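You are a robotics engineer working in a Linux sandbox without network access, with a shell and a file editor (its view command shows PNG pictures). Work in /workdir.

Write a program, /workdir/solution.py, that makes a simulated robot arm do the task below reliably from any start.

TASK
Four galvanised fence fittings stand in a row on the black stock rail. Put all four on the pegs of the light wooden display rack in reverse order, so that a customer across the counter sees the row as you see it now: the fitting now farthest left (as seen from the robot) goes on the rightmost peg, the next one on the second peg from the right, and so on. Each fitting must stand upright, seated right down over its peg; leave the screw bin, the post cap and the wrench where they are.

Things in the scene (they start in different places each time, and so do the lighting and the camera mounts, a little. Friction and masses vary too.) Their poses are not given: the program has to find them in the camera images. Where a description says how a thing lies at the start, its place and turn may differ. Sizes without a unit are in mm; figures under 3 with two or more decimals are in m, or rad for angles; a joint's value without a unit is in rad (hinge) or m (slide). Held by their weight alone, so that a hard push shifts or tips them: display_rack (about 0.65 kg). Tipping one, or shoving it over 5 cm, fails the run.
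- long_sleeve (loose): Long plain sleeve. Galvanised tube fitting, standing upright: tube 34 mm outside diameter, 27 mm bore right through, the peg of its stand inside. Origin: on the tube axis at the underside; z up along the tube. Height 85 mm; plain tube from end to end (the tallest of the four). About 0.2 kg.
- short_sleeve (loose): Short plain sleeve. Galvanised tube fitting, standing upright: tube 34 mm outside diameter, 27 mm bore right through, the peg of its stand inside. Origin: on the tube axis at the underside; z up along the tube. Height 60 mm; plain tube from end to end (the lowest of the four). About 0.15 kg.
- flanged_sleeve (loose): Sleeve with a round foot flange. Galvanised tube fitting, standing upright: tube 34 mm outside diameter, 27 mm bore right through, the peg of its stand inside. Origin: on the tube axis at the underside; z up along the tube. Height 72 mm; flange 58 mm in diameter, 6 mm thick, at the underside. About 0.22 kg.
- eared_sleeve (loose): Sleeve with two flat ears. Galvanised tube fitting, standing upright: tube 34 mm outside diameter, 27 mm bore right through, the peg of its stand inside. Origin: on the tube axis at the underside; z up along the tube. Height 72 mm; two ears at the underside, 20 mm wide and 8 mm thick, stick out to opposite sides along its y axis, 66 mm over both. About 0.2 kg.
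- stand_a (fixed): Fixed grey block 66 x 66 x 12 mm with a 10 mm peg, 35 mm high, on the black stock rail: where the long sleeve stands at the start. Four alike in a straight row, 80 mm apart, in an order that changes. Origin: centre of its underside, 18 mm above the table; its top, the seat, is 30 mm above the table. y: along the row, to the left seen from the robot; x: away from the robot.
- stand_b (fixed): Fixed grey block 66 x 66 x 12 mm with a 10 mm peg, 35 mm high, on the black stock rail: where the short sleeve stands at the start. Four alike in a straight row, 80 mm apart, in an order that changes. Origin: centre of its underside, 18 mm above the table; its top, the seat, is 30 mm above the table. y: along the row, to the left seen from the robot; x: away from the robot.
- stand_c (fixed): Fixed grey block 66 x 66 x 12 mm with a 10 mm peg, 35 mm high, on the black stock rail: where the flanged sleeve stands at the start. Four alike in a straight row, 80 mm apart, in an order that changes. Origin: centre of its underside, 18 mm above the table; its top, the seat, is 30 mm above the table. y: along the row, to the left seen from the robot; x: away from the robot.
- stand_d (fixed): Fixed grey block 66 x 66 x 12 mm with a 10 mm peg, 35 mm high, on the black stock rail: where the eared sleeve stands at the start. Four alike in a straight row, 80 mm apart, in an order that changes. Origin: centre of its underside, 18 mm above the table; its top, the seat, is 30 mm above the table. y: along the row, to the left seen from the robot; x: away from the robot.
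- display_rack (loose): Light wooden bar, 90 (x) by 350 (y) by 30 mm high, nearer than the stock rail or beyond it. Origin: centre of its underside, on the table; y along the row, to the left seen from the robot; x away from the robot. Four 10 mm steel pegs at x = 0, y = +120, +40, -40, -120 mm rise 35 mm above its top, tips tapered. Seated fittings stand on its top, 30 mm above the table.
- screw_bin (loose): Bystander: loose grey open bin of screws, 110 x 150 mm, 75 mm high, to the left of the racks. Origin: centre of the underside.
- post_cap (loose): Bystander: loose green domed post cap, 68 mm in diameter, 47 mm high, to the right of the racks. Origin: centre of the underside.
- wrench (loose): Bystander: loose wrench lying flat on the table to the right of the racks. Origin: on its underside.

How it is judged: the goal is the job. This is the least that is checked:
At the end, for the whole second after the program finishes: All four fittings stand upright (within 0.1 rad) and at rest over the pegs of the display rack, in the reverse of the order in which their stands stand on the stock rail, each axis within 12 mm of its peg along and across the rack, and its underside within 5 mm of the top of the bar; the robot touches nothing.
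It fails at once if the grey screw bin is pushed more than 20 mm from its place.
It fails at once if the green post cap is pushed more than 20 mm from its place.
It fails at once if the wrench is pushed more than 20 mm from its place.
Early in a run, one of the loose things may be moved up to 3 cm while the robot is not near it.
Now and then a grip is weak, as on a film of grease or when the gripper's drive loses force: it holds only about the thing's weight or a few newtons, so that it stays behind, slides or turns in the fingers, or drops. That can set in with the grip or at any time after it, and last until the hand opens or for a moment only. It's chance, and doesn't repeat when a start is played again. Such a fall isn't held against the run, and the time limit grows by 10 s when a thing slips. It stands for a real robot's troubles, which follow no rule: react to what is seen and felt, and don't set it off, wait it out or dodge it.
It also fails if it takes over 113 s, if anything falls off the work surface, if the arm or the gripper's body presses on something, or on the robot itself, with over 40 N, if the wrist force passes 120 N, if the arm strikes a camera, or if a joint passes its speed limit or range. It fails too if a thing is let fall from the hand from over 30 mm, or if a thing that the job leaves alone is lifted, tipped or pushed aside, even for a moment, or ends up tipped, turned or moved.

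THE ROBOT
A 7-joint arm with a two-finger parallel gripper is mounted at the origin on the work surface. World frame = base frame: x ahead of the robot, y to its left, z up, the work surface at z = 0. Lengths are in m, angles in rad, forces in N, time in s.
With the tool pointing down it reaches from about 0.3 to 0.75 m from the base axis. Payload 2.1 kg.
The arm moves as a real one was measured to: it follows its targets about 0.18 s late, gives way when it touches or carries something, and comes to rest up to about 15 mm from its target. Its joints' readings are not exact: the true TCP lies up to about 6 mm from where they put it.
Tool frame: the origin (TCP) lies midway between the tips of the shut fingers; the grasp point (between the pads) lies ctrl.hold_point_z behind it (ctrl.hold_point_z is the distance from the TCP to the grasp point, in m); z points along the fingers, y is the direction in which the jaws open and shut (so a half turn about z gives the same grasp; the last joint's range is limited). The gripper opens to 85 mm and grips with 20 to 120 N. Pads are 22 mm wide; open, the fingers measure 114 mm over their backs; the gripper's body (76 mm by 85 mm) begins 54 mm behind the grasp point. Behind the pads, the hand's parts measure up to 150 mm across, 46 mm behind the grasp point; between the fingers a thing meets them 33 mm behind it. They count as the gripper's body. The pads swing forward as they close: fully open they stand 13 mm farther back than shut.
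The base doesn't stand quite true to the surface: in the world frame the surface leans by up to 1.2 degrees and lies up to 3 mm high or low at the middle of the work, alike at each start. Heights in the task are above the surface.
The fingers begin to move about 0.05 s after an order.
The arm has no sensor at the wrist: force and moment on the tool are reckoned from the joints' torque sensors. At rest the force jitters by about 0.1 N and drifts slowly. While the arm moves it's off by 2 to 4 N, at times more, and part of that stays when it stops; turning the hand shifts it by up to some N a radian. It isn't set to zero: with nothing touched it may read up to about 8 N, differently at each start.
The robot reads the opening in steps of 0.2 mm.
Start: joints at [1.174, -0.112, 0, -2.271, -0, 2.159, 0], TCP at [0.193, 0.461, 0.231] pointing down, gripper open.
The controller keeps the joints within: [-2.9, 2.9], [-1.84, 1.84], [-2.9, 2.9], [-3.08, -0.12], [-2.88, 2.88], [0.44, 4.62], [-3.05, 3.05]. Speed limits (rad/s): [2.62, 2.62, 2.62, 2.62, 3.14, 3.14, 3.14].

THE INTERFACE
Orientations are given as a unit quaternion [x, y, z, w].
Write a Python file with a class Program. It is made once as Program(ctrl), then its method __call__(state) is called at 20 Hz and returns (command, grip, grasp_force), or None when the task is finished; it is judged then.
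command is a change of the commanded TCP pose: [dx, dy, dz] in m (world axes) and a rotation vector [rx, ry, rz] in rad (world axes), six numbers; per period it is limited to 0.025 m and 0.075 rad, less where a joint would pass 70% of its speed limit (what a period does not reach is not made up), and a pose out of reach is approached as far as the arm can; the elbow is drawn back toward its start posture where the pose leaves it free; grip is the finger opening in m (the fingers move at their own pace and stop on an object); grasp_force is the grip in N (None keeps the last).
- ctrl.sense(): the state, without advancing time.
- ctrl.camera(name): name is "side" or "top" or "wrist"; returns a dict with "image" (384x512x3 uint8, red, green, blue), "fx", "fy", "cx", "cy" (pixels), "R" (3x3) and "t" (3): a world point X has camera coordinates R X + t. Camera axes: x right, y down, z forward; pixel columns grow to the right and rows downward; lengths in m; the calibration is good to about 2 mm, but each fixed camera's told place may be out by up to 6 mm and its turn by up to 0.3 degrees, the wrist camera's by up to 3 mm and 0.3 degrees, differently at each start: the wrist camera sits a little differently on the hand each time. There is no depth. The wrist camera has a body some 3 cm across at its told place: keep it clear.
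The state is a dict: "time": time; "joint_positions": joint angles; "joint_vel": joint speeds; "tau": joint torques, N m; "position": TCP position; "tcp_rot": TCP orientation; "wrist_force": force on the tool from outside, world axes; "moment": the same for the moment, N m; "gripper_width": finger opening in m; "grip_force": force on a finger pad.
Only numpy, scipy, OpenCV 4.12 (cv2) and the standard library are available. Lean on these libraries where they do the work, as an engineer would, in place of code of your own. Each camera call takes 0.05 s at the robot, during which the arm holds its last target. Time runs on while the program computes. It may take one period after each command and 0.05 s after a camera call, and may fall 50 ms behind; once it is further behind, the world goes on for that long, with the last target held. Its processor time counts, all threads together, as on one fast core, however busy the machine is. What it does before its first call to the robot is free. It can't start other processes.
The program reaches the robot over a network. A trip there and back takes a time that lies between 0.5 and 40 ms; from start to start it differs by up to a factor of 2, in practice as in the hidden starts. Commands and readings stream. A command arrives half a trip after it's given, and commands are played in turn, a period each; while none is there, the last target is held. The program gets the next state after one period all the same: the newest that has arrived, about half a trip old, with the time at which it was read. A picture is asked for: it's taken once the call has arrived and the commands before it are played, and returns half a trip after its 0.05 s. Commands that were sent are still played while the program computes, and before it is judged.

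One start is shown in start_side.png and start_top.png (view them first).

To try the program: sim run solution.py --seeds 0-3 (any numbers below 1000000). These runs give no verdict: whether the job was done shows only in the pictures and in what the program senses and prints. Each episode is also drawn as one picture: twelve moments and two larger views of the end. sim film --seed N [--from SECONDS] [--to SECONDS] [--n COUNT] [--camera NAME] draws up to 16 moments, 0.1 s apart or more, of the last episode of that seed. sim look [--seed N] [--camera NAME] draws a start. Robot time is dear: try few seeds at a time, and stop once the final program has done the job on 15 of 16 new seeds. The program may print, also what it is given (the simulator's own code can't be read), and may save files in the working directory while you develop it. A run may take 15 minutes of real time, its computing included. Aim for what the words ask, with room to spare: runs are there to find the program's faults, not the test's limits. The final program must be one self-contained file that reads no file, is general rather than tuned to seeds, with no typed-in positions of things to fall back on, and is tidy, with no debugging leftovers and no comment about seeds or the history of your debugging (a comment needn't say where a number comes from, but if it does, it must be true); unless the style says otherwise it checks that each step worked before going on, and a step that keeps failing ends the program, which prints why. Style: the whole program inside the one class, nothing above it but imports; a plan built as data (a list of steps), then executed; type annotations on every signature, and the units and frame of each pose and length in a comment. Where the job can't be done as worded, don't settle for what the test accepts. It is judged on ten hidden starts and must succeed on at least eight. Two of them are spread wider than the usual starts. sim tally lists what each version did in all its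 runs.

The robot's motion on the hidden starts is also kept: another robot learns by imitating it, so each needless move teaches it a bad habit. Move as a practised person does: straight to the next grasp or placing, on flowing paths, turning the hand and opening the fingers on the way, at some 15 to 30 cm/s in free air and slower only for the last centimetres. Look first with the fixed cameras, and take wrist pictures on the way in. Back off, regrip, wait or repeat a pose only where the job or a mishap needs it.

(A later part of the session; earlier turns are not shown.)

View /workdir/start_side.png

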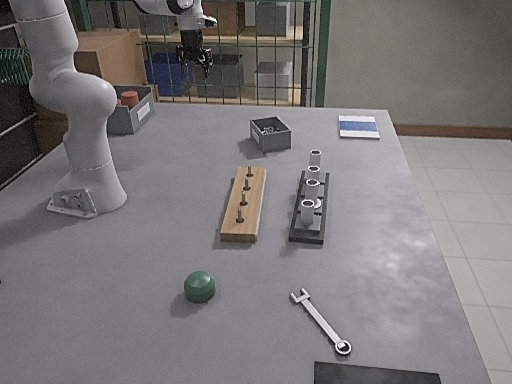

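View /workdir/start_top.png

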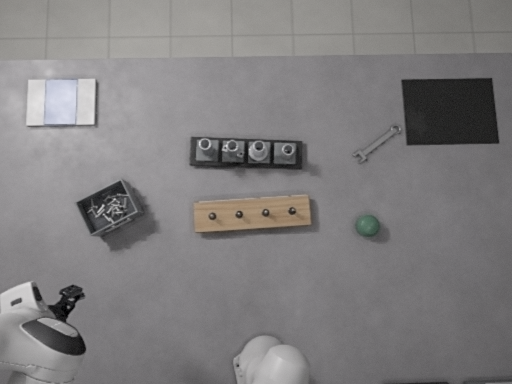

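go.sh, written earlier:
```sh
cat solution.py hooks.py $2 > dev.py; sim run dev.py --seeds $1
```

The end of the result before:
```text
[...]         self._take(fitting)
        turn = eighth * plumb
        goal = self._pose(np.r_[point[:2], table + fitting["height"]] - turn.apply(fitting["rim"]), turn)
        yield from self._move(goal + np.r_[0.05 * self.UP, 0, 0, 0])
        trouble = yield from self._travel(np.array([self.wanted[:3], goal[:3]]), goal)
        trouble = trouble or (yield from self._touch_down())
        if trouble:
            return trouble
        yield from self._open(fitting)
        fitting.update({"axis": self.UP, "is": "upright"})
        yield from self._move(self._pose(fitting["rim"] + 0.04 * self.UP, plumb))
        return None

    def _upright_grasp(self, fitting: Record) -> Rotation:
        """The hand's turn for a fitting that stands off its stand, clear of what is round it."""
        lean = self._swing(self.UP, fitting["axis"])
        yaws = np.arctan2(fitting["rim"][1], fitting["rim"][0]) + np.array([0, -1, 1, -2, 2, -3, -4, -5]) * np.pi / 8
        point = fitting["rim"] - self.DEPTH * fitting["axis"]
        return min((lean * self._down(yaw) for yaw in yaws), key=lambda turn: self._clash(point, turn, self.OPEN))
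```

```bash
cd /workdir && cat solution.py
```

```bash
cd /workdir && cat go.sh h_drop.py fin.py ed.py; sim tally | tail -40
```

```text
from itertools import product
from typing import Any, Callable, Generator, Iterator, Optional, Sequence

import cv2
import numpy as np
from scipy.spatial import KDTree
from scipy.spatial.transform import Rotation


class Program:
    """Moves four fence fittings from the stock rail to the display rack, in reverse order.

    Lengths are in m, angles in rad, times in s and forces in N. Points, directions and turns are
    in the world frame unless a comment names another. A pose is that of the TCP in the world
    frame: [x, y, z] in m, then a rotation vector in rad, counted from the start orientation.
    """

    Record = dict[str, Any]
    Command = tuple[np.ndarray, float, float]  # change of pose (m, rad), opening (m), grip (N)
    Action = Generator[Command, None, Optional[str]]  # returns what went wrong, or None
    Look = tuple[Callable[[], bool], Callable[[Record], Optional[str]]]  # when, and what for

    UP = np.array([0.0, 0.0, 1.0])
    PERIOD = 0.05  # s
    TRIES = 7  # failures of one step that end the program

    # The things, in m
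    ROW = (0.12, 0.04, -0.04, -0.12)  # stands and pegs along their bar's y axis, left to right
    BAR = (0.045, 0.175)  # half width and half length of rack and rail
    STAND = 0.033  # half width of a stand
    BLOCK = 0.012  # thickness of a stand
    SEAT = 0.030  # top of a stand or of the rack, above the table
    PEG = 0.035  # tip of a peg above its seat
    DISC = 0.012  # radius of the dark disc at the foot of a rack peg
    HEIGHTS = (0.060, 0.072, 0.085)  # of the fittings; the middle one has a flange or ears
    FLANGE = 0.029  # radius of the flange
    BORE, TUBE = 0.0132, 0.0166  # radii at which the inner and outer edge of a rim show

    # The robot
    OPEN = 0.066  # m, finger opening round an upright fitting
    NARROW = 0.050  # m, finger opening round a fallen one
    DEPTH = 0.038  # m, TCP below the rim of a gripped fitting
    ENTRY = PEG + 0.005  # m above its seat, where a fitting must be lined up with the peg
    FORCE = 60.0  # N, grip
    WEAK = 36.0  # N, a pad force below this means that the grip is failing
    SPEED = 0.27  # m/s in free air
    SPIN = np.array([0.65, 0.65, 1.1])  # rad/s about world x, y, z
    ACCEL = 0.8  # m/s^2
    LAG = np.array([0.25, 0.21, 0.26, 0.28, 0.28, 0.33])  # s, along and about world x, y, z

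    def __init__(self, ctrl: Any) -> None:
        cv2.setNumThreads(1)
        self.ctrl = ctrl
        self.random = np.random.default_rng(0)
        self.rim_outline = np.concatenate([self._circle(self.BORE, 24), self._circle(self.TUBE, 36)])
        # A bar has a "centre" (m, world, at seat level) and a "yaw" (rad, about world z).
        self.rail: Program.Record = {}
        self.rack: Program.Record = {}
        # A fitting "is" stocked, held, seated, lost, fallen or upright. Once seen, it has a "rim"
        # (centre of its top, m) and an "axis" (foot to rim): tool frame while held, else world.
        self.fittings = [{"stand": i, "peg": len(self.ROW) - 1 - i, "is": "stocked", "height": self.HEIGHTS[1]}
                         for i in range(len(self.ROW))]
        self.state = ctrl.sense()
        self.home = self._turn()
        wrist = ctrl.camera("wrist")
        self.mount = {"R": wrist["R"] @ self.home.as_matrix(),  # wrist camera in the tool frame, m
                      "eye": self.home.inv().apply(-wrist["R"].T @ wrist["t"] - self._tcp())}
        self.middle = 0.0  # m, tool y at which the wrist camera sees a gripped rim
        self.overview: Program.Record = {}  # the top camera's picture of the start
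        self.table: Program.Record = {}  # a map of it
        self.wanted = self._pose(self._tcp(), self.home)  # pose on the path now
        self.goal = self.wanted.copy()  # pose at the end of the path
        self.sent = self.wanted.copy()  # pose that the controller has as its target
        self.expected = np.tile(self.wanted, (4, 1))  # poses: input and stages of a model of the arm's lag
        self.trim = np.zeros(6)  # change of pose that makes up for friction and sag
        self.usual_trim = {False: np.zeros(6), True: np.zeros(6)}  # by whether the hand is shut
        self.clock = self.state["time"]
        self.loads = [self.state["wrist_force"][2]]  # N, upward force on the tool, last second
        self.pace = 1.0  # share of the path's planned speed
        self.grip = self.OPEN
        self.run = self._execute(self._plan())

    def __call__(self, state: Record) -> Optional[Command]:
        self.state = state
        self.loads = self.loads[-19:] + [state["wrist_force"][2]]
        return next(self.run, None)

    # ---------------------------------------------------------------- the plan

    def _plan(self) -> list[Record]:
        """A step runs if its fitting is as 'when' says; after a failure the plan resumes at 'retry'."""
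        plan = [{"name": "survey the table", "do": self._survey, "retry": 0}]
        for number, fitting in enumerate(self.fittings, 1):
            shared = {"fitting": fitting, "retry": len(plan)}
            plan += [
                {"name": f"find fitting {number}", "do": self._find, "when": ["lost"], **shared},
                {"name": f"stand fitting {number} up", "do": self._stand_up, "when": ["fallen"], **shared},
                {"name": f"pick fitting {number}", "do": self._pick, "when": ["stocked", "upright"], **shared},
                {"name": f"seat fitting {number}", "do": self._place, "when": ["held"], **shared},
            ]
        return plan + [{"name": "withdraw", "do": self._withdraw, "retry": len(plan)}]

    def _execute(self, plan: list[Record]) -> Iterator[Command]:
        failures = [0] * len(plan)
        index = 0
        while index < len(plan):
            step, trouble = plan[index], None
            if "fitting" not in step:
                trouble = yield from step["do"]()
            elif step["fitting"]["is"] in step["when"]:
                trouble = yield from step["do"](step["fitting"])
            if trouble is None:
                index += 1
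                continue
            failures[index] += 1
            print(f"{self.state['time']:.1f} s, {step['name']}: {trouble}")
            if failures[index] == self.TRIES:
                print(f"Stopping: '{step['name']}' failed {self.TRIES} times; the last time, {trouble}.")
                return
            index = step["retry"]
        print("All four fittings are seated.")

    # ---------------------------------------------------------------- the steps

    def _survey(self) -> Action:
        """Finds both bars with the top camera."""
        self.overview = self._look("top")
        self.rack, self.rail = self._find_bar("rack"), self._find_bar("rail")
        self.table = self._map_table()
        yield self._drive()
        if self.rack["score"] < 0.06:
            return "the display rack is not in sight"
        return "the stock rail is not in sight" if self.rail["score"] < 0.12 else None

    def _pick(self, fitting: Record) -> Action:
        """Grips a standing fitting from above, aiming by wrist pictures on the way in."""
        if fitting["is"] == "stocked":
            fitting.update(rim=self._seat(self.rail, fitting["stand"]) + fitting["height"] * self.UP, axis=self.UP)
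            turn = self._down(self.rail["yaw"])
        else:
            turn = self._upright_grasp(fitting)
        sightings = []

        def grasp() -> np.ndarray:
            return self._pose(fitting["rim"] - turn.apply([0, self.middle, -self.DEPTH]), turn)

        def aim(view: Program.Record) -> Optional[str]:
            see = self._see_on_stand if fitting["is"] == "stocked" else self._see_upright
            rail = self.rail["centre"].copy()
            sightings.append(see(view, fitting))
            if not any(sightings):
                fitting["rim"] += self.rail["centre"] - rail
            self.goal = grasp()
            return "it is not where it should stand" if sightings == [False, False] else None

        self.grip = self.OPEN
        path = self._arch(grasp()[:3], self.rail["centre"][2] + 0.135, 0.055 * fitting["axis"])
        looks = [(lambda: self._gap() < 0.075, aim), (lambda: self._gap() < 0.025, aim)]
        trouble = (yield from self._travel(path, grasp(), looks)) or (yield from self._close())
        if trouble:
            fitting["is"] = "lost"
            return trouble
        self._take(fitting)
        rim, _, score = self._match(self._look("wrist") | self.mount, self.rim_outline, fitting["rim"], 0.008)
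        if score > 0.2:
            fitting["rim"], self.middle = rim, float(np.clip(rim[1], -0.004, 0.004))
        return None

    def _place(self, fitting: Record) -> Action:
        """Carries the held fitting to its peg, lowers it until it bears, and lets go."""
        start, goal = self._pose(self._tcp(), self._turn()), self._over_peg(fitting)
        from_seat = start[2] < goal[2] + 0.1
        neighbours = [other for other in self.fittings if other["peg"] == fitting["peg"] + 1]
        sightings = []

        def feel_lift() -> Optional[str]:
            low = from_seat and not sightings and self._tcp()[2] < start[2] + self.PEG
            return "the grip is weak" if low and self.state["grip_force"] < self.WEAK else None

        def see_lift(view: Program.Record) -> Optional[str]:
            return "it slides in the fingers" if self._see_slide(view, fitting) > 0.005 else None

        def aim(view: Program.Record) -> Optional[str]:
            self._see_slide(view, fitting)
            # A flange may hide the peg; a neighbour seen in its place then shows that the rack has stayed.
            sightings.append(self._see_peg(view, fitting["peg"]) or any(self._see_seated(view, n) for n in neighbours))
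            self.goal = self._over_peg(fitting)
            return "its peg is not in sight" if sightings == [False, False] else None

        path = self._arch(goal[:3], max(start[2] * from_seat, goal[2]) + 0.11, 0.065 * self.UP)
        looks = [(lambda: self._tcp()[2] > start[2] + 0.006, see_lift)] if from_seat else []
        looks += [(lambda: self._gap() < 0.125, aim), (lambda: self._gap() < 0.035, aim)]
        trouble = yield from self._travel(path, goal, looks, self.ENTRY, feel_lift)
        if trouble and not sightings and self._holding():
            yield from self._put_back(fitting, start)
            return trouble
        if not trouble:
            yield from self._touch_down()
        if not self._holding():
            return self._lose(fitting)
        proud = self._tcp()[2] - self.goal[2]  # m above the expected seat
        if trouble or (proud > 0.012 and not self._see_seated(self._look("wrist"), fitting)):
            yield from self._move(self.goal + np.r_[0.15 * self.UP, 0, 0, 0])
            return trouble or "it stops short of its seat"
        yield from self._open(fitting)
        if not self._see_seated(self._look("wrist"), fitting):
            return "it is not seen standing over its peg"
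        self.rack["centre"] += np.clip(proud, -0.003, 0.003) * self.UP
        fitting["is"] = "seated"
        return None

    def _withdraw(self) -> Action:
        """Lifts the open hand clear of the row."""
        clear = self.rack["centre"][2] + max(self.HEIGHTS)  # m, world z
        yield from self._move(np.r_[self.wanted[:2], clear + 0.03, self.wanted[3:]])
        return None if self._tcp()[2] > clear else "the hand is not clear of the fittings"

    # ---------------------------------------------------------------- after a slip

    def _put_back(self, fitting: Record, pose: np.ndarray) -> Iterator[Command]:
        """Lets a fitting go at the pose of its grip, centred on its stand's peg if it may have left that."""
        if self.wanted[2] > pose[2] + self.PEG:
            offset = (self._seat(self.rail, fitting["stand"]) - pose[:3] - self._turn().apply(fitting["rim"]))[:2]
            pose[:2] += offset * (np.linalg.norm(offset) < 0.015)
            self.wanted = np.r_[pose[:2], min(self.wanted[2], pose[2] + 0.05), pose[3:]]
            yield from self._travel(np.array([self.wanted[:3], pose[:3]]), pose, entry=self.ENTRY)
        else:
            self.wanted = pose
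        down = pose[2] + 0.003  # m, world z
        yield from self._hold(0.5, lambda: self._tcp()[2] < down or self._pressed(4.0) or not self._holding())
        yield from self._open(fitting)

    def _find(self, fitting: Record) -> Action:
        """Looks for a lost fitting: on its stand, on its peg, then all round where it was let go."""
        self.grip = self.OPEN
        self.wanted[2] = max(self.wanted[2], self._tcp()[2])
        yield from self._hold(0.5, lambda: self.state["gripper_width"] > self.OPEN - 0.005)
        view = self._look("wrist")
        for place, see in (("stocked", self._see_on_stand), ("seated", self._see_seated)):
            if see(view, fitting):
                fitting["is"] = place
                return None
        centre = fitting["rim"]
        rounds = [(0.27, 0.20), (0.18, 0.07)]  # m: world z of the TCP, radius searched
        if np.linalg.norm((centre - fitting.pop("found", np.inf))[:2]) < 0.06:
            del rounds[0]  # it was lost again where it lay
        for height, radius in rounds:
            views = []
            for angle in self.random.uniform(0, 2 * np.pi) + np.arange(3) * 2 * np.pi / 3:
                spot = centre[:2] + [0.02 + 0.07 * np.cos(angle), 0.03 + 0.045 * np.sin(angle)]
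                spot *= np.clip(np.linalg.norm(spot), 0.33, 0.72) / np.linalg.norm(spot)
                yield from self._move(self._pose(np.r_[spot, height], self._down(0.0)))
                views.append(self._search_view(self._look("wrist")))
            centre, axis, score = self._search(views, centre, radius, fitting["height"])
        if score < 0.3:
            return "it is not in sight"
        axis = self.UP if abs(axis[2]) > 0.99 else axis * np.copysign(1, axis[2])
        fitting.update({"rim": centre + axis * fitting["height"] / 2, "axis": axis, "found": centre,
                        "is": "upright" if axis[2] > 0.75 else "fallen"})
        return None

    def _stand_up(self, fitting: Record) -> Action:
        """Lays a fallen fitting on a free spot, regrips it at a slant and turns it onto its foot."""
        for stage in (self._grip_fallen, self._lay_out, self._tip_upright):
            trouble = yield from stage(fitting)
            if trouble:
                self._lose(fitting)
                return trouble
        return None

    def _grip_fallen(self, fitting: Record) -> Action:
        """Grips a fallen fitting crosswise, where it lies."""
        point, turn = self._fallen_grasp(fitting)
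        self.grip = self.NARROW
        path = self._arch(point, self.wanted[2], turn.apply([0, 0, -0.10]))
        trouble = (yield from self._travel(path, self._pose(point, turn))) or (yield from self._close())
        if not trouble:
            self._take(fitting)
        return trouble
< truncated lines 280-688 >
...:
        """Measures the rim of a fitting that stands off its stand."""
        outline = self.rim_outline @ self._swing(self.UP, fitting["axis"]).as_matrix().T
        rim, _, score = self._match(view, outline, fitting["rim"], 0.02, 0.012)
        if score > 0.4:
            fitting["rim"] = rim
        return score > 0.4

    def _see_seated(self, view: Record, fitting: Record) -> bool:
        """Whether a fitting's rim shows over its peg, at the height it has when seated."""
        above = self._seat(self.rack, fitting["peg"]) + fitting["height"] * self.UP
        rim, _, score = self._match(view, self.rim_outline, above, 0.012, 0.003)
        return score > 0.3 and np.linalg.norm((rim - above)[:2]) < self.BORE

    def _see_peg(self, view: Record, peg: int) -> bool:
        """Places the rack by the discs of its free pegs; looks wider if it has been moved."""
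        free = [self._circle(self.DISC, 32, y - self.ROW[peg]) for y in self.ROW[:peg + 1]]
        outline = np.concatenate(free + [self._box(*self.BAR, -self.ROW[peg])])
        for reach, least in ((0.008, 0.4), (0.045, 0.5)):  # m, and the score that a disc needs
            seat, yaw, _ = self._match(view, outline, self._seat(self.rack, peg), reach, 0.0, self.rack["yaw"], 0.05)
            shown = [i for i, disc in enumerate(free) if self._match(view, disc, seat, 0.003, 0.0, yaw)[2] > least]
            if len(shown) > 1:
                discs = np.concatenate([free[i] for i in shown])
                seat, yaw, _ = self._match(view, discs, seat, 0.004, 0.005, yaw, 0.03)
            elif shown == [peg]:
                seat, yaw = self._match(view, free[peg], seat, 0.003)[0], self.rack["yaw"]
            else:
                continue
            self._anchor(self.rack, peg, seat, yaw)
            return True
        return False

    def _see_slide(self, view: Record, fitting: Record) -> float:
        """How far (m) the held fitting has slid down since it was last seen; moves its rim to match."""
        slides = np.arange(-0.002, 0.04, 0.0005)
        scores = self._score(view | self.mount, self.rim_outline, fitting["rim"], -np.outer(slides, fitting["axis"]))
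        if scores.max() < max(0.25, scores[slides < 0.002].max() + 0.08):
            return 0.0
        fitting["rim"] = fitting["rim"] - slides[scores.argmax()] * fitting["axis"]
        return float(slides[scores.argmax()])

    def _see_ends(self, view: Record, fitting: Record) -> None:
        """Tells foot from rim on a fitting held crosswise over bare table, by what sticks out near the camera."""
        if fitting["height"] != self.HEIGHTS[1]:
            return  # a plain sleeve is alike at both ends
        half = fitting["height"] / 2
        centre = fitting["rim"] - half * fitting["axis"]  # m, tool frame
        near = fitting["axis"] * -np.copysign(1, fitting["axis"][0])
        beside = np.array([centre + (half + along) * near + [0, side * y, 0] for along, side, y in
                           product(np.linspace(-0.012, 0.012, 25), (-1, 1), np.linspace(0.022, 0.032, 11))])
        u, v = np.float32(self._pixels(view | self.mount, beside)).T
        strength = np.linalg.norm(cv2.remap(view["edges"], u[None], v[None], cv2.INTER_LINEAR), axis=2)
        sticks_out = np.mean((strength > 0.35) & (beside[:, 0] < -0.02)) > 0.035  # clear of the fingers
        fitting["axis"] = -near if sticks_out else near
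        fitting["rim"] = centre + half * fitting["axis"]

    # ---------------------------------------------------------------- outlines in pictures

    def _look(self, camera: str) -> Record:
        """Takes a picture; adds the camera's matrix "K", its place "eye" (m) and the "edges"."""
        view = dict(self.ctrl.camera(camera))
        view["K"] = np.array([[view["fx"], 0, view["cx"]], [0, view["fy"], view["cy"]], [0, 0, 1]])
        view["eye"] = -view["R"].T @ view["t"]
        view["edges"] = self._edges(view["image"], 0.03, 0.8)
        return view

    @staticmethod
    def _edges(image: np.ndarray, faint: float, blur: float) -> np.ndarray:
        """Cosine and sine of twice each pixel's edge direction, fading where the contrast is faint."""
        red = cv2.GaussianBlur(cv2.log(image[..., 0].astype(np.float32) + 20), (0, 0), blur)
        gx, gy = cv2.Sobel(red, -1, 1, 0, scale=1 / 8), cv2.Sobel(red, -1, 0, 1, scale=1 / 8)
        power = gx * gx + gy * gy + faint**2
        return cv2.GaussianBlur(cv2.merge([(gy * gy - gx * gx) / power, -2 * gx * gy / power]), (0, 0), blur)

    @staticmethod
    def _pixels(view: Record, points: np.ndarray) -> np.ndarray:
        """Column and row at which points (m, the view's frame) show."""
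        rays = (points - view["eye"]) @ (view["K"] @ view["R"]).T
        return rays[:, :2] / rays[:, 2:]

    @staticmethod
    def _circle(radius: float, count: int, y: float = 0.0, z: float = 0.0) -> np.ndarray:
        """An outline, which is pairs of point (m) and tangent in a thing's frame: a circle round (0, y, z)."""
        a = np.linspace(0, 2 * np.pi, count, endpoint=False)
        points = radius * np.c_[np.cos(a), np.sin(a), 0 * a] + [0, y, z]
        return np.stack([points, np.c_[-np.sin(a), np.cos(a), 0 * a]], axis=1)

    @staticmethod
    def _box(half_x: float, half_y: float, y: float) -> np.ndarray:
        """The outline of a level rectangle round (0, y, 0), in m in a thing's frame."""
        xs, ys = (np.arange(0.0055 - half, half, 0.011) for half in (half_x, half_y))
        sides = [[(k * half_x, y + v, 0), (0, 1, 0)] for k in (-1, 1) for v in ys]
        ends = [[(u, y + k * half_y, 0), (1, 0, 0)] for k in (-1, 1) for u in xs]
        return np.array(sides + ends)

    @staticmethod
    def _score(view: Record, outline: np.ndarray, origin: np.ndarray, shifts: np.ndarray) -> np.ndarray:
        """How well (up to 1) an outline lies along edges at origin + each shift (m, the view's frame)."""
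        lens = view["K"] @ view["R"]
        points = (outline[:, 0] + origin - view["eye"]) @ lens.T
        ahead = points + 1e-3 * outline[:, 1] @ lens.T
        pixels = points[:, :2] / points[:, 2:]
        inside = np.all((pixels > 0) & (pixels < view["edges"].shape[1::-1]), axis=1)
        if inside.sum() < 24:
            return np.zeros(len(shifts))
        along = (ahead[:, :2] / ahead[:, 2:] - pixels)[inside]
        angle = 2 * np.arctan2(along[:, 1], along[:, 0])
        u, v, w = np.float32(lens @ shifts.T)[:, :, None] + np.float32(points[inside].T)[:, None]
        found = cv2.remap(view["edges"], u / w, v / w, cv2.INTER_LINEAR).reshape(len(shifts), -1)
        return found @ np.float32(np.c_[np.cos(angle), np.sin(angle)].ravel()) / len(angle)

    def _match(self, view: Record, outline: np.ndarray, origin: np.ndarray, reach: float, depth: float = 0.0,
               yaw: float = 0.0, swing: float = 0.0) -> tuple[np.ndarray, float, float]:
        """The best origin (m, the view's frame), yaw (rad) and score of an outline, on ever finer grids.

        It is sought within reach (m) sideways, depth (m) in z along the line of sight, and swing (rad).
        """
        step, z_step = 0.0015, min(0.006, depth) or 1.0
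        for shares in ([0], np.linspace(-1, 1, 5), np.linspace(-0.3, 0.3, 5)):
            sight = (origin - view["eye"]) / (origin - view["eye"])[2]
            n, m = round(reach / step), round(depth / z_step)
            grid = np.mgrid[-n:n + 1, -n:n + 1, -m:m + 1].reshape(3, -1).T
            shifts = grid @ np.array([[step, 0, 0], [0, step, 0], z_step * sight])
            yaws = np.unique(yaw + swing * np.array(shares))
            turns = Rotation.from_euler("z", yaws[:, None]).as_matrix()
            scores = np.array([self._score(view, outline @ turn.T, origin, shifts) for turn in turns])
            i, j = np.unravel_index(scores.argmax(), scores.shape)
            origin, yaw = origin + shifts[j], float(yaws[i])
            reach, depth, step, z_step = step, z_step * (depth > 0), step / 3, z_step / 3
        return origin, yaw, float(scores.max())

    # ---------------------------------------------------------------- a tube in any attitude

    def _search_view(self, view: Record) -> Record:
        """Adds what the search needs to a picture, with the rail's own edges played down."""
        colour = cv2.GaussianBlur(view["image"].astype(np.float32), (0, 0), 1.5)
        grey = colour.mean(axis=2)
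        wooden = (colour[..., 0] - colour[..., 2]) / (grey + 10) - 0.15
        view["not metal"] = np.clip(5 * np.maximum(wooden, 0.65 - grey / np.median(grey)), 0, 1)
        boxes = [((self.STAND, self.STAND), y, z) for y in self.ROW for z in (0, -self.BLOCK)]
        weight = np.ones_like(grey)
        for half, y, z in boxes + [(self.BAR, 0, -self.BLOCK), (self.BAR, 0, -self.SEAT)]:  # m, rail frame
            corners = [(i * half[0], y + j * half[1], z) for i, j in ((1, 1), (1, -1), (-1, -1), (-1, 1))]
            corners = self.rail["centre"] + Rotation.from_euler("z", self.rail["yaw"]).apply(corners)
            cv2.polylines(weight, [np.int32(np.round(self._pixels(view, corners)))], True, 0.4, 4)
        view["sharp"] = self._edges(view["image"], 0.02, 0.8) * weight[..., None]
        view["soft"] = cv2.GaussianBlur(view["sharp"], (0, 0), 1.5)
        view["sheen"] = self._edges(view["image"], 0.01, 1.5)
        return view

    def _search(self, views: list[Record], near: np.ndarray, radius: float,
                length: float) -> tuple[np.ndarray, np.ndarray, float]:
        """Centre (m), axis and score of the resting tube that best fits three views, within radius (m) of near."""
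        taken = [self._seat(self.rail, f["stand"]) for f in self.fittings if f["is"] == "stocked"]
        taken += [self._seat(self.rack, f["peg"]) for f in self.fittings if f["is"] == "seated"]

        def rate(tubes: np.ndarray, edges: str) -> np.ndarray:
            fits = np.sort([np.maximum(self._tube_fit(view, edges, tubes, length), 0) for view in views], axis=0)
            low, high = self._air_under(tubes, length)
            sunk, afloat = np.maximum(-low - 0.005, 0), np.maximum(low - 0.014, 0)  # m
            unpropped = np.clip(high - low - 0.009, 0, 0.01) * (np.abs(tubes[:, 5]) < 0.9)  # m
            scores = [0.2, 0.4, 0.4] @ fits - 15 * sunk - 8 * afloat - 6 * unpropped
            for seat, share in product(taken, (-0.35, 0, 0.35)):
                scores[np.hypot(*(tubes[:, :2] + share * length * tubes[:, 3:5] - seat[:2]).T) < 0.022] = 0
            return scores

        spots = np.mgrid[-radius:radius:0.005, -radius:radius:0.005].reshape(2, -1).T
        spots = near[:2] + spots[np.hypot(*spots.T) < radius]
        slopes = ((0.0, np.pi, 14), (0.45, 2 * np.pi, 24), (0.9, 2 * np.pi, 16), (np.pi / 2, 1, 1))
        axes = [(np.cos(a) * np.cos(slope), np.sin(a) * np.cos(slope), np.sin(slope))
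                for slope, span, count in slopes for a in np.arange(count) * span / count]
        tubes = np.c_[np.repeat(spots, len(axes), axis=0), np.tile(np.c_[np.zeros(len(axes)), axes], (len(spots), 1))]
        tubes[:, 2] -= self._air_under(tubes, length)[0]
        scores = np.concatenate([rate(part, "soft") for part in np.array_split(tubes, len(tubes) // 4000)])
        rounds = ((600, 0.003), (300, 0.003), (100, 0.002), (50, 0.002), (20, 0.001), (10, 0.0005))
        for keep, spread in sorted(rounds * 2, reverse=True):
            jitter = self.random.normal(size=(keep, 40, 6)) * spread * [1, 1, 2, 30, 30, 50]
            jitter[:, 0] = 0
            trials = tubes[np.argsort(-scores)[:keep], None] + jitter
            trials[..., 3:] /= np.linalg.norm(trials[..., 3:], axis=2, keepdims=True)
            rated = rate(trials.reshape(-1, 6), "soft" if keep > 100 else "sharp").reshape(keep, -1)
            tubes, scores = trials[np.arange(keep), rated.argmax(axis=1)], rated.max(axis=1)
        return tubes[scores.argmax(), :3], tubes[scores.argmax(), 3:], float(scores.max())

    def _air_under(self, tubes: np.ndarray, length: float) -> np.ndarray:
        """The least gap (m) under either half of each tube, smaller first; a tube is a centre (m) and an axis."""
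        axes = tubes[:, 3:]
        down = axes * axes[:, 2:] - self.UP + [1e-6, 0, 0]
        keel = tubes[:, :3] + self.TUBE * down / np.linalg.norm(down, axis=1, keepdims=True)
        points = keel[:, None] + axes[:, None] * np.linspace(-0.5, 0.5, 7)[:, None] * length
        air = points[..., 2] - self._ground(points)
        return np.sort([air[:, :3].min(axis=1), air[:, 4:].min(axis=1)], axis=0)

    def _tube_fit(self, view: Record, edges: str, tubes: np.ndarray, length: float) -> np.ndarray:
        """How well each tube's two sides, two ends, and its bore or its lengthwise sheen show in a view."""
        def lines(shares: Sequence[float], count: int) -> np.ndarray:
            return np.array([[(self.TUBE * np.sqrt(1 - k * k), self.TUBE * k, z), self.UP]
                             for k in shares for z in np.linspace(-0.4, 0.4, count) * length])

        # Outlines in the tube's frame: z along it to its nearer end, x toward the camera
        parts = [lines([-1], 8), lines([1], 8)]
        for radius in (self.TUBE, self.FLANGE) if length == self.HEIGHTS[1] else (self.TUBE,):
            far = self._circle(radius, 14, z=-length / 2)
            parts += [self._circle(radius, 14, z=length / 2), far[far[:, 0, 0] > 0]]
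        parts += [self._circle(self.BORE, 10, z=length / 2), lines([-0.6, -0.2, 0.2, 0.6], 3)]
        outline, starts = np.float32(np.concatenate(parts)), np.cumsum([len(part) for part in parts[:-1]])
        sight = view["eye"] - tubes[:, :3]
        facing = np.sum(tubes[:, 3:] * sight, axis=1) / np.linalg.norm(sight, axis=1)
        z = tubes[:, 3:] * np.copysign(1, facing)[:, None]
        y = np.cross(z, sight)
        y /= np.linalg.norm(y, axis=1, keepdims=True) + 1e-9
        frames = np.stack([np.cross(y, z), y, z, -sight], axis=1)
        lens = np.float32(frames @ (view["K"] @ view["R"]).T).transpose(2, 0, 1).copy()
        u, v, w = lens[..., :3] @ outline[:, 0].T + lens[..., 3:]
        du, dv, dw = lens[..., :3] @ outline[:, 1].T
        u, v = u / w, v / w
        du, dv, n = du - u * dw, dv - v * dw, starts[-1]
        found = np.concatenate([cv2.remap(view[edges], u[:, :n], v[:, :n], cv2.INTER_LINEAR),
                                cv2.remap(view["sheen"], u[:, n:], v[:, n:], cv2.INTER_LINEAR)], axis=1)
        along = (found[..., 0] * (du * du - dv * dv) + found[..., 1] * 2 * du * dv) / (du * du + dv * dv + 1e-9)
        left, right, *ends, bore, sheen = (part.mean(axis=1) for part in np.split(along, starts, axis=1))
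        border = [left, right, np.max(ends[0::2], axis=0), np.max(ends[1::2], axis=0)]
        sheen -= 1.5 * cv2.remap(view["not metal"], u[:, n:], v[:, n:], cv2.INTER_NEAREST).mean(axis=1)
        within = facing**2 * np.minimum(bore, border[2]) + (1 - facing**2) * sheen
        return 0.5 * np.mean(border, axis=0) + 0.2 * np.min(border, axis=0) + 0.3 * within
```

```text
cat solution.py hooks.py $2 > dev.py; sim run dev.py --seeds $1
    def _place(s,f):
        t0=s.state['time']; k=int(abs(s.V[0]['t'][0])*1e9); rng=np.random.default_rng(k+f['stand']); td=rng.uniform(.6,1.8)
        go=f['height']==.072 and 'dropped' not in f; f['dropped']=1
        for_=super()._place(f); n=0
        while True:
            try: c=next(for_)
            except StopIteration as e: return e.value
            if go and s.state['time']>t0+td and n<3:
                n+=1; c=(c[0],.045,c[2])
            yield c
import sys,cv2,numpy as np
T=[]
for f in sys.argv[1:]:
    im=cv2.imread(f)[675:]; T.append(cv2.putText(np.hstack([cv2.resize(im[:,:600],(400,300)),cv2.resize(im[100:300,700:1100],(600,300),interpolation=cv2.INTER_CUBIC)]),f[-12:],(5,290),0,.6,(0,255,255),2))
if len(T)%2: T.append(T[0]*0)
cv2.imwrite('m2.png',np.vstack([np.hstack(T[i:i+2]) for i in range(0,len(T),2)]))
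s=open('/workdir/solution.py').read()
def rep(a,b):
    global s
    assert s.count(a)==1,(s.count(a),a)
    s=s.replace(a,b); open('/workdir/solution.py','w').write(s)
versions 1-4: 14 runs
version 5, dev.py: 3 runs, on seeds 10-12; peak wrist force 13 N, highest fall 120 mm, largest shift of a thing to be left alone 0 mm
version 6, dev.py: 2 runs, on seeds 13-14; peak wrist force 10 N, highest fall 90 mm, largest shift of a thing to be left alone 0 mm
version 7, dev.py: 3 runs, on seeds 15-17; peak wrist force 14 N, highest fall 112 mm, largest shift of a thing to be left alone 49 mm
version 8, dev.py: 2 runs, on seeds 18-19; peak wrist force 33 N, highest fall 38 mm, largest shift of a thing to be left alone 0 mm
version 9, dev.py: 2 runs, on seeds 20-21; peak wrist force 13 N, highest fall 100 mm, largest shift of a thing to be left alone 3 mm
version 10, dev.py: 6 runs, on seeds 22-27; peak wrist force 9 N, highest fall 0 mm, largest shift of a thing to be left alone 0 mm
version 11, dev.py: 4 runs, on seeds 28-31; peak wrist force 9 N, highest fall 0 mm, largest shift of a thing to be left alone 0 mm
version 12, dev.py: 4 runs, on seeds 105,107,109,127; peak wrist force 11 N, highest fall 0 mm, largest shift of a thing to be left alone 0 mm
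version 13, dev.py: 1 runs, on seeds 26; peak wrist force 11 N, highest fall 34 mm, largest shift of a thing to be left alone 0 mm
version 14, dev.py: 2 runs, on seeds 32-33; peak wrist force 12 N, highest fall 99 mm, largest shift of a thing to be left alone 0 mm
version 15, dev.py: 1 runs, on seeds 26; peak wrist force 17 N, highest fall 1 mm, largest shift of a thing to be left alone 0 mm
version 16, dev.py: 2 runs, on seeds 34-35; peak wrist force 22 N, highest fall 105 mm, largest shift of a thing to be left alone 0 mm
The program as it stands hasn't run.
```

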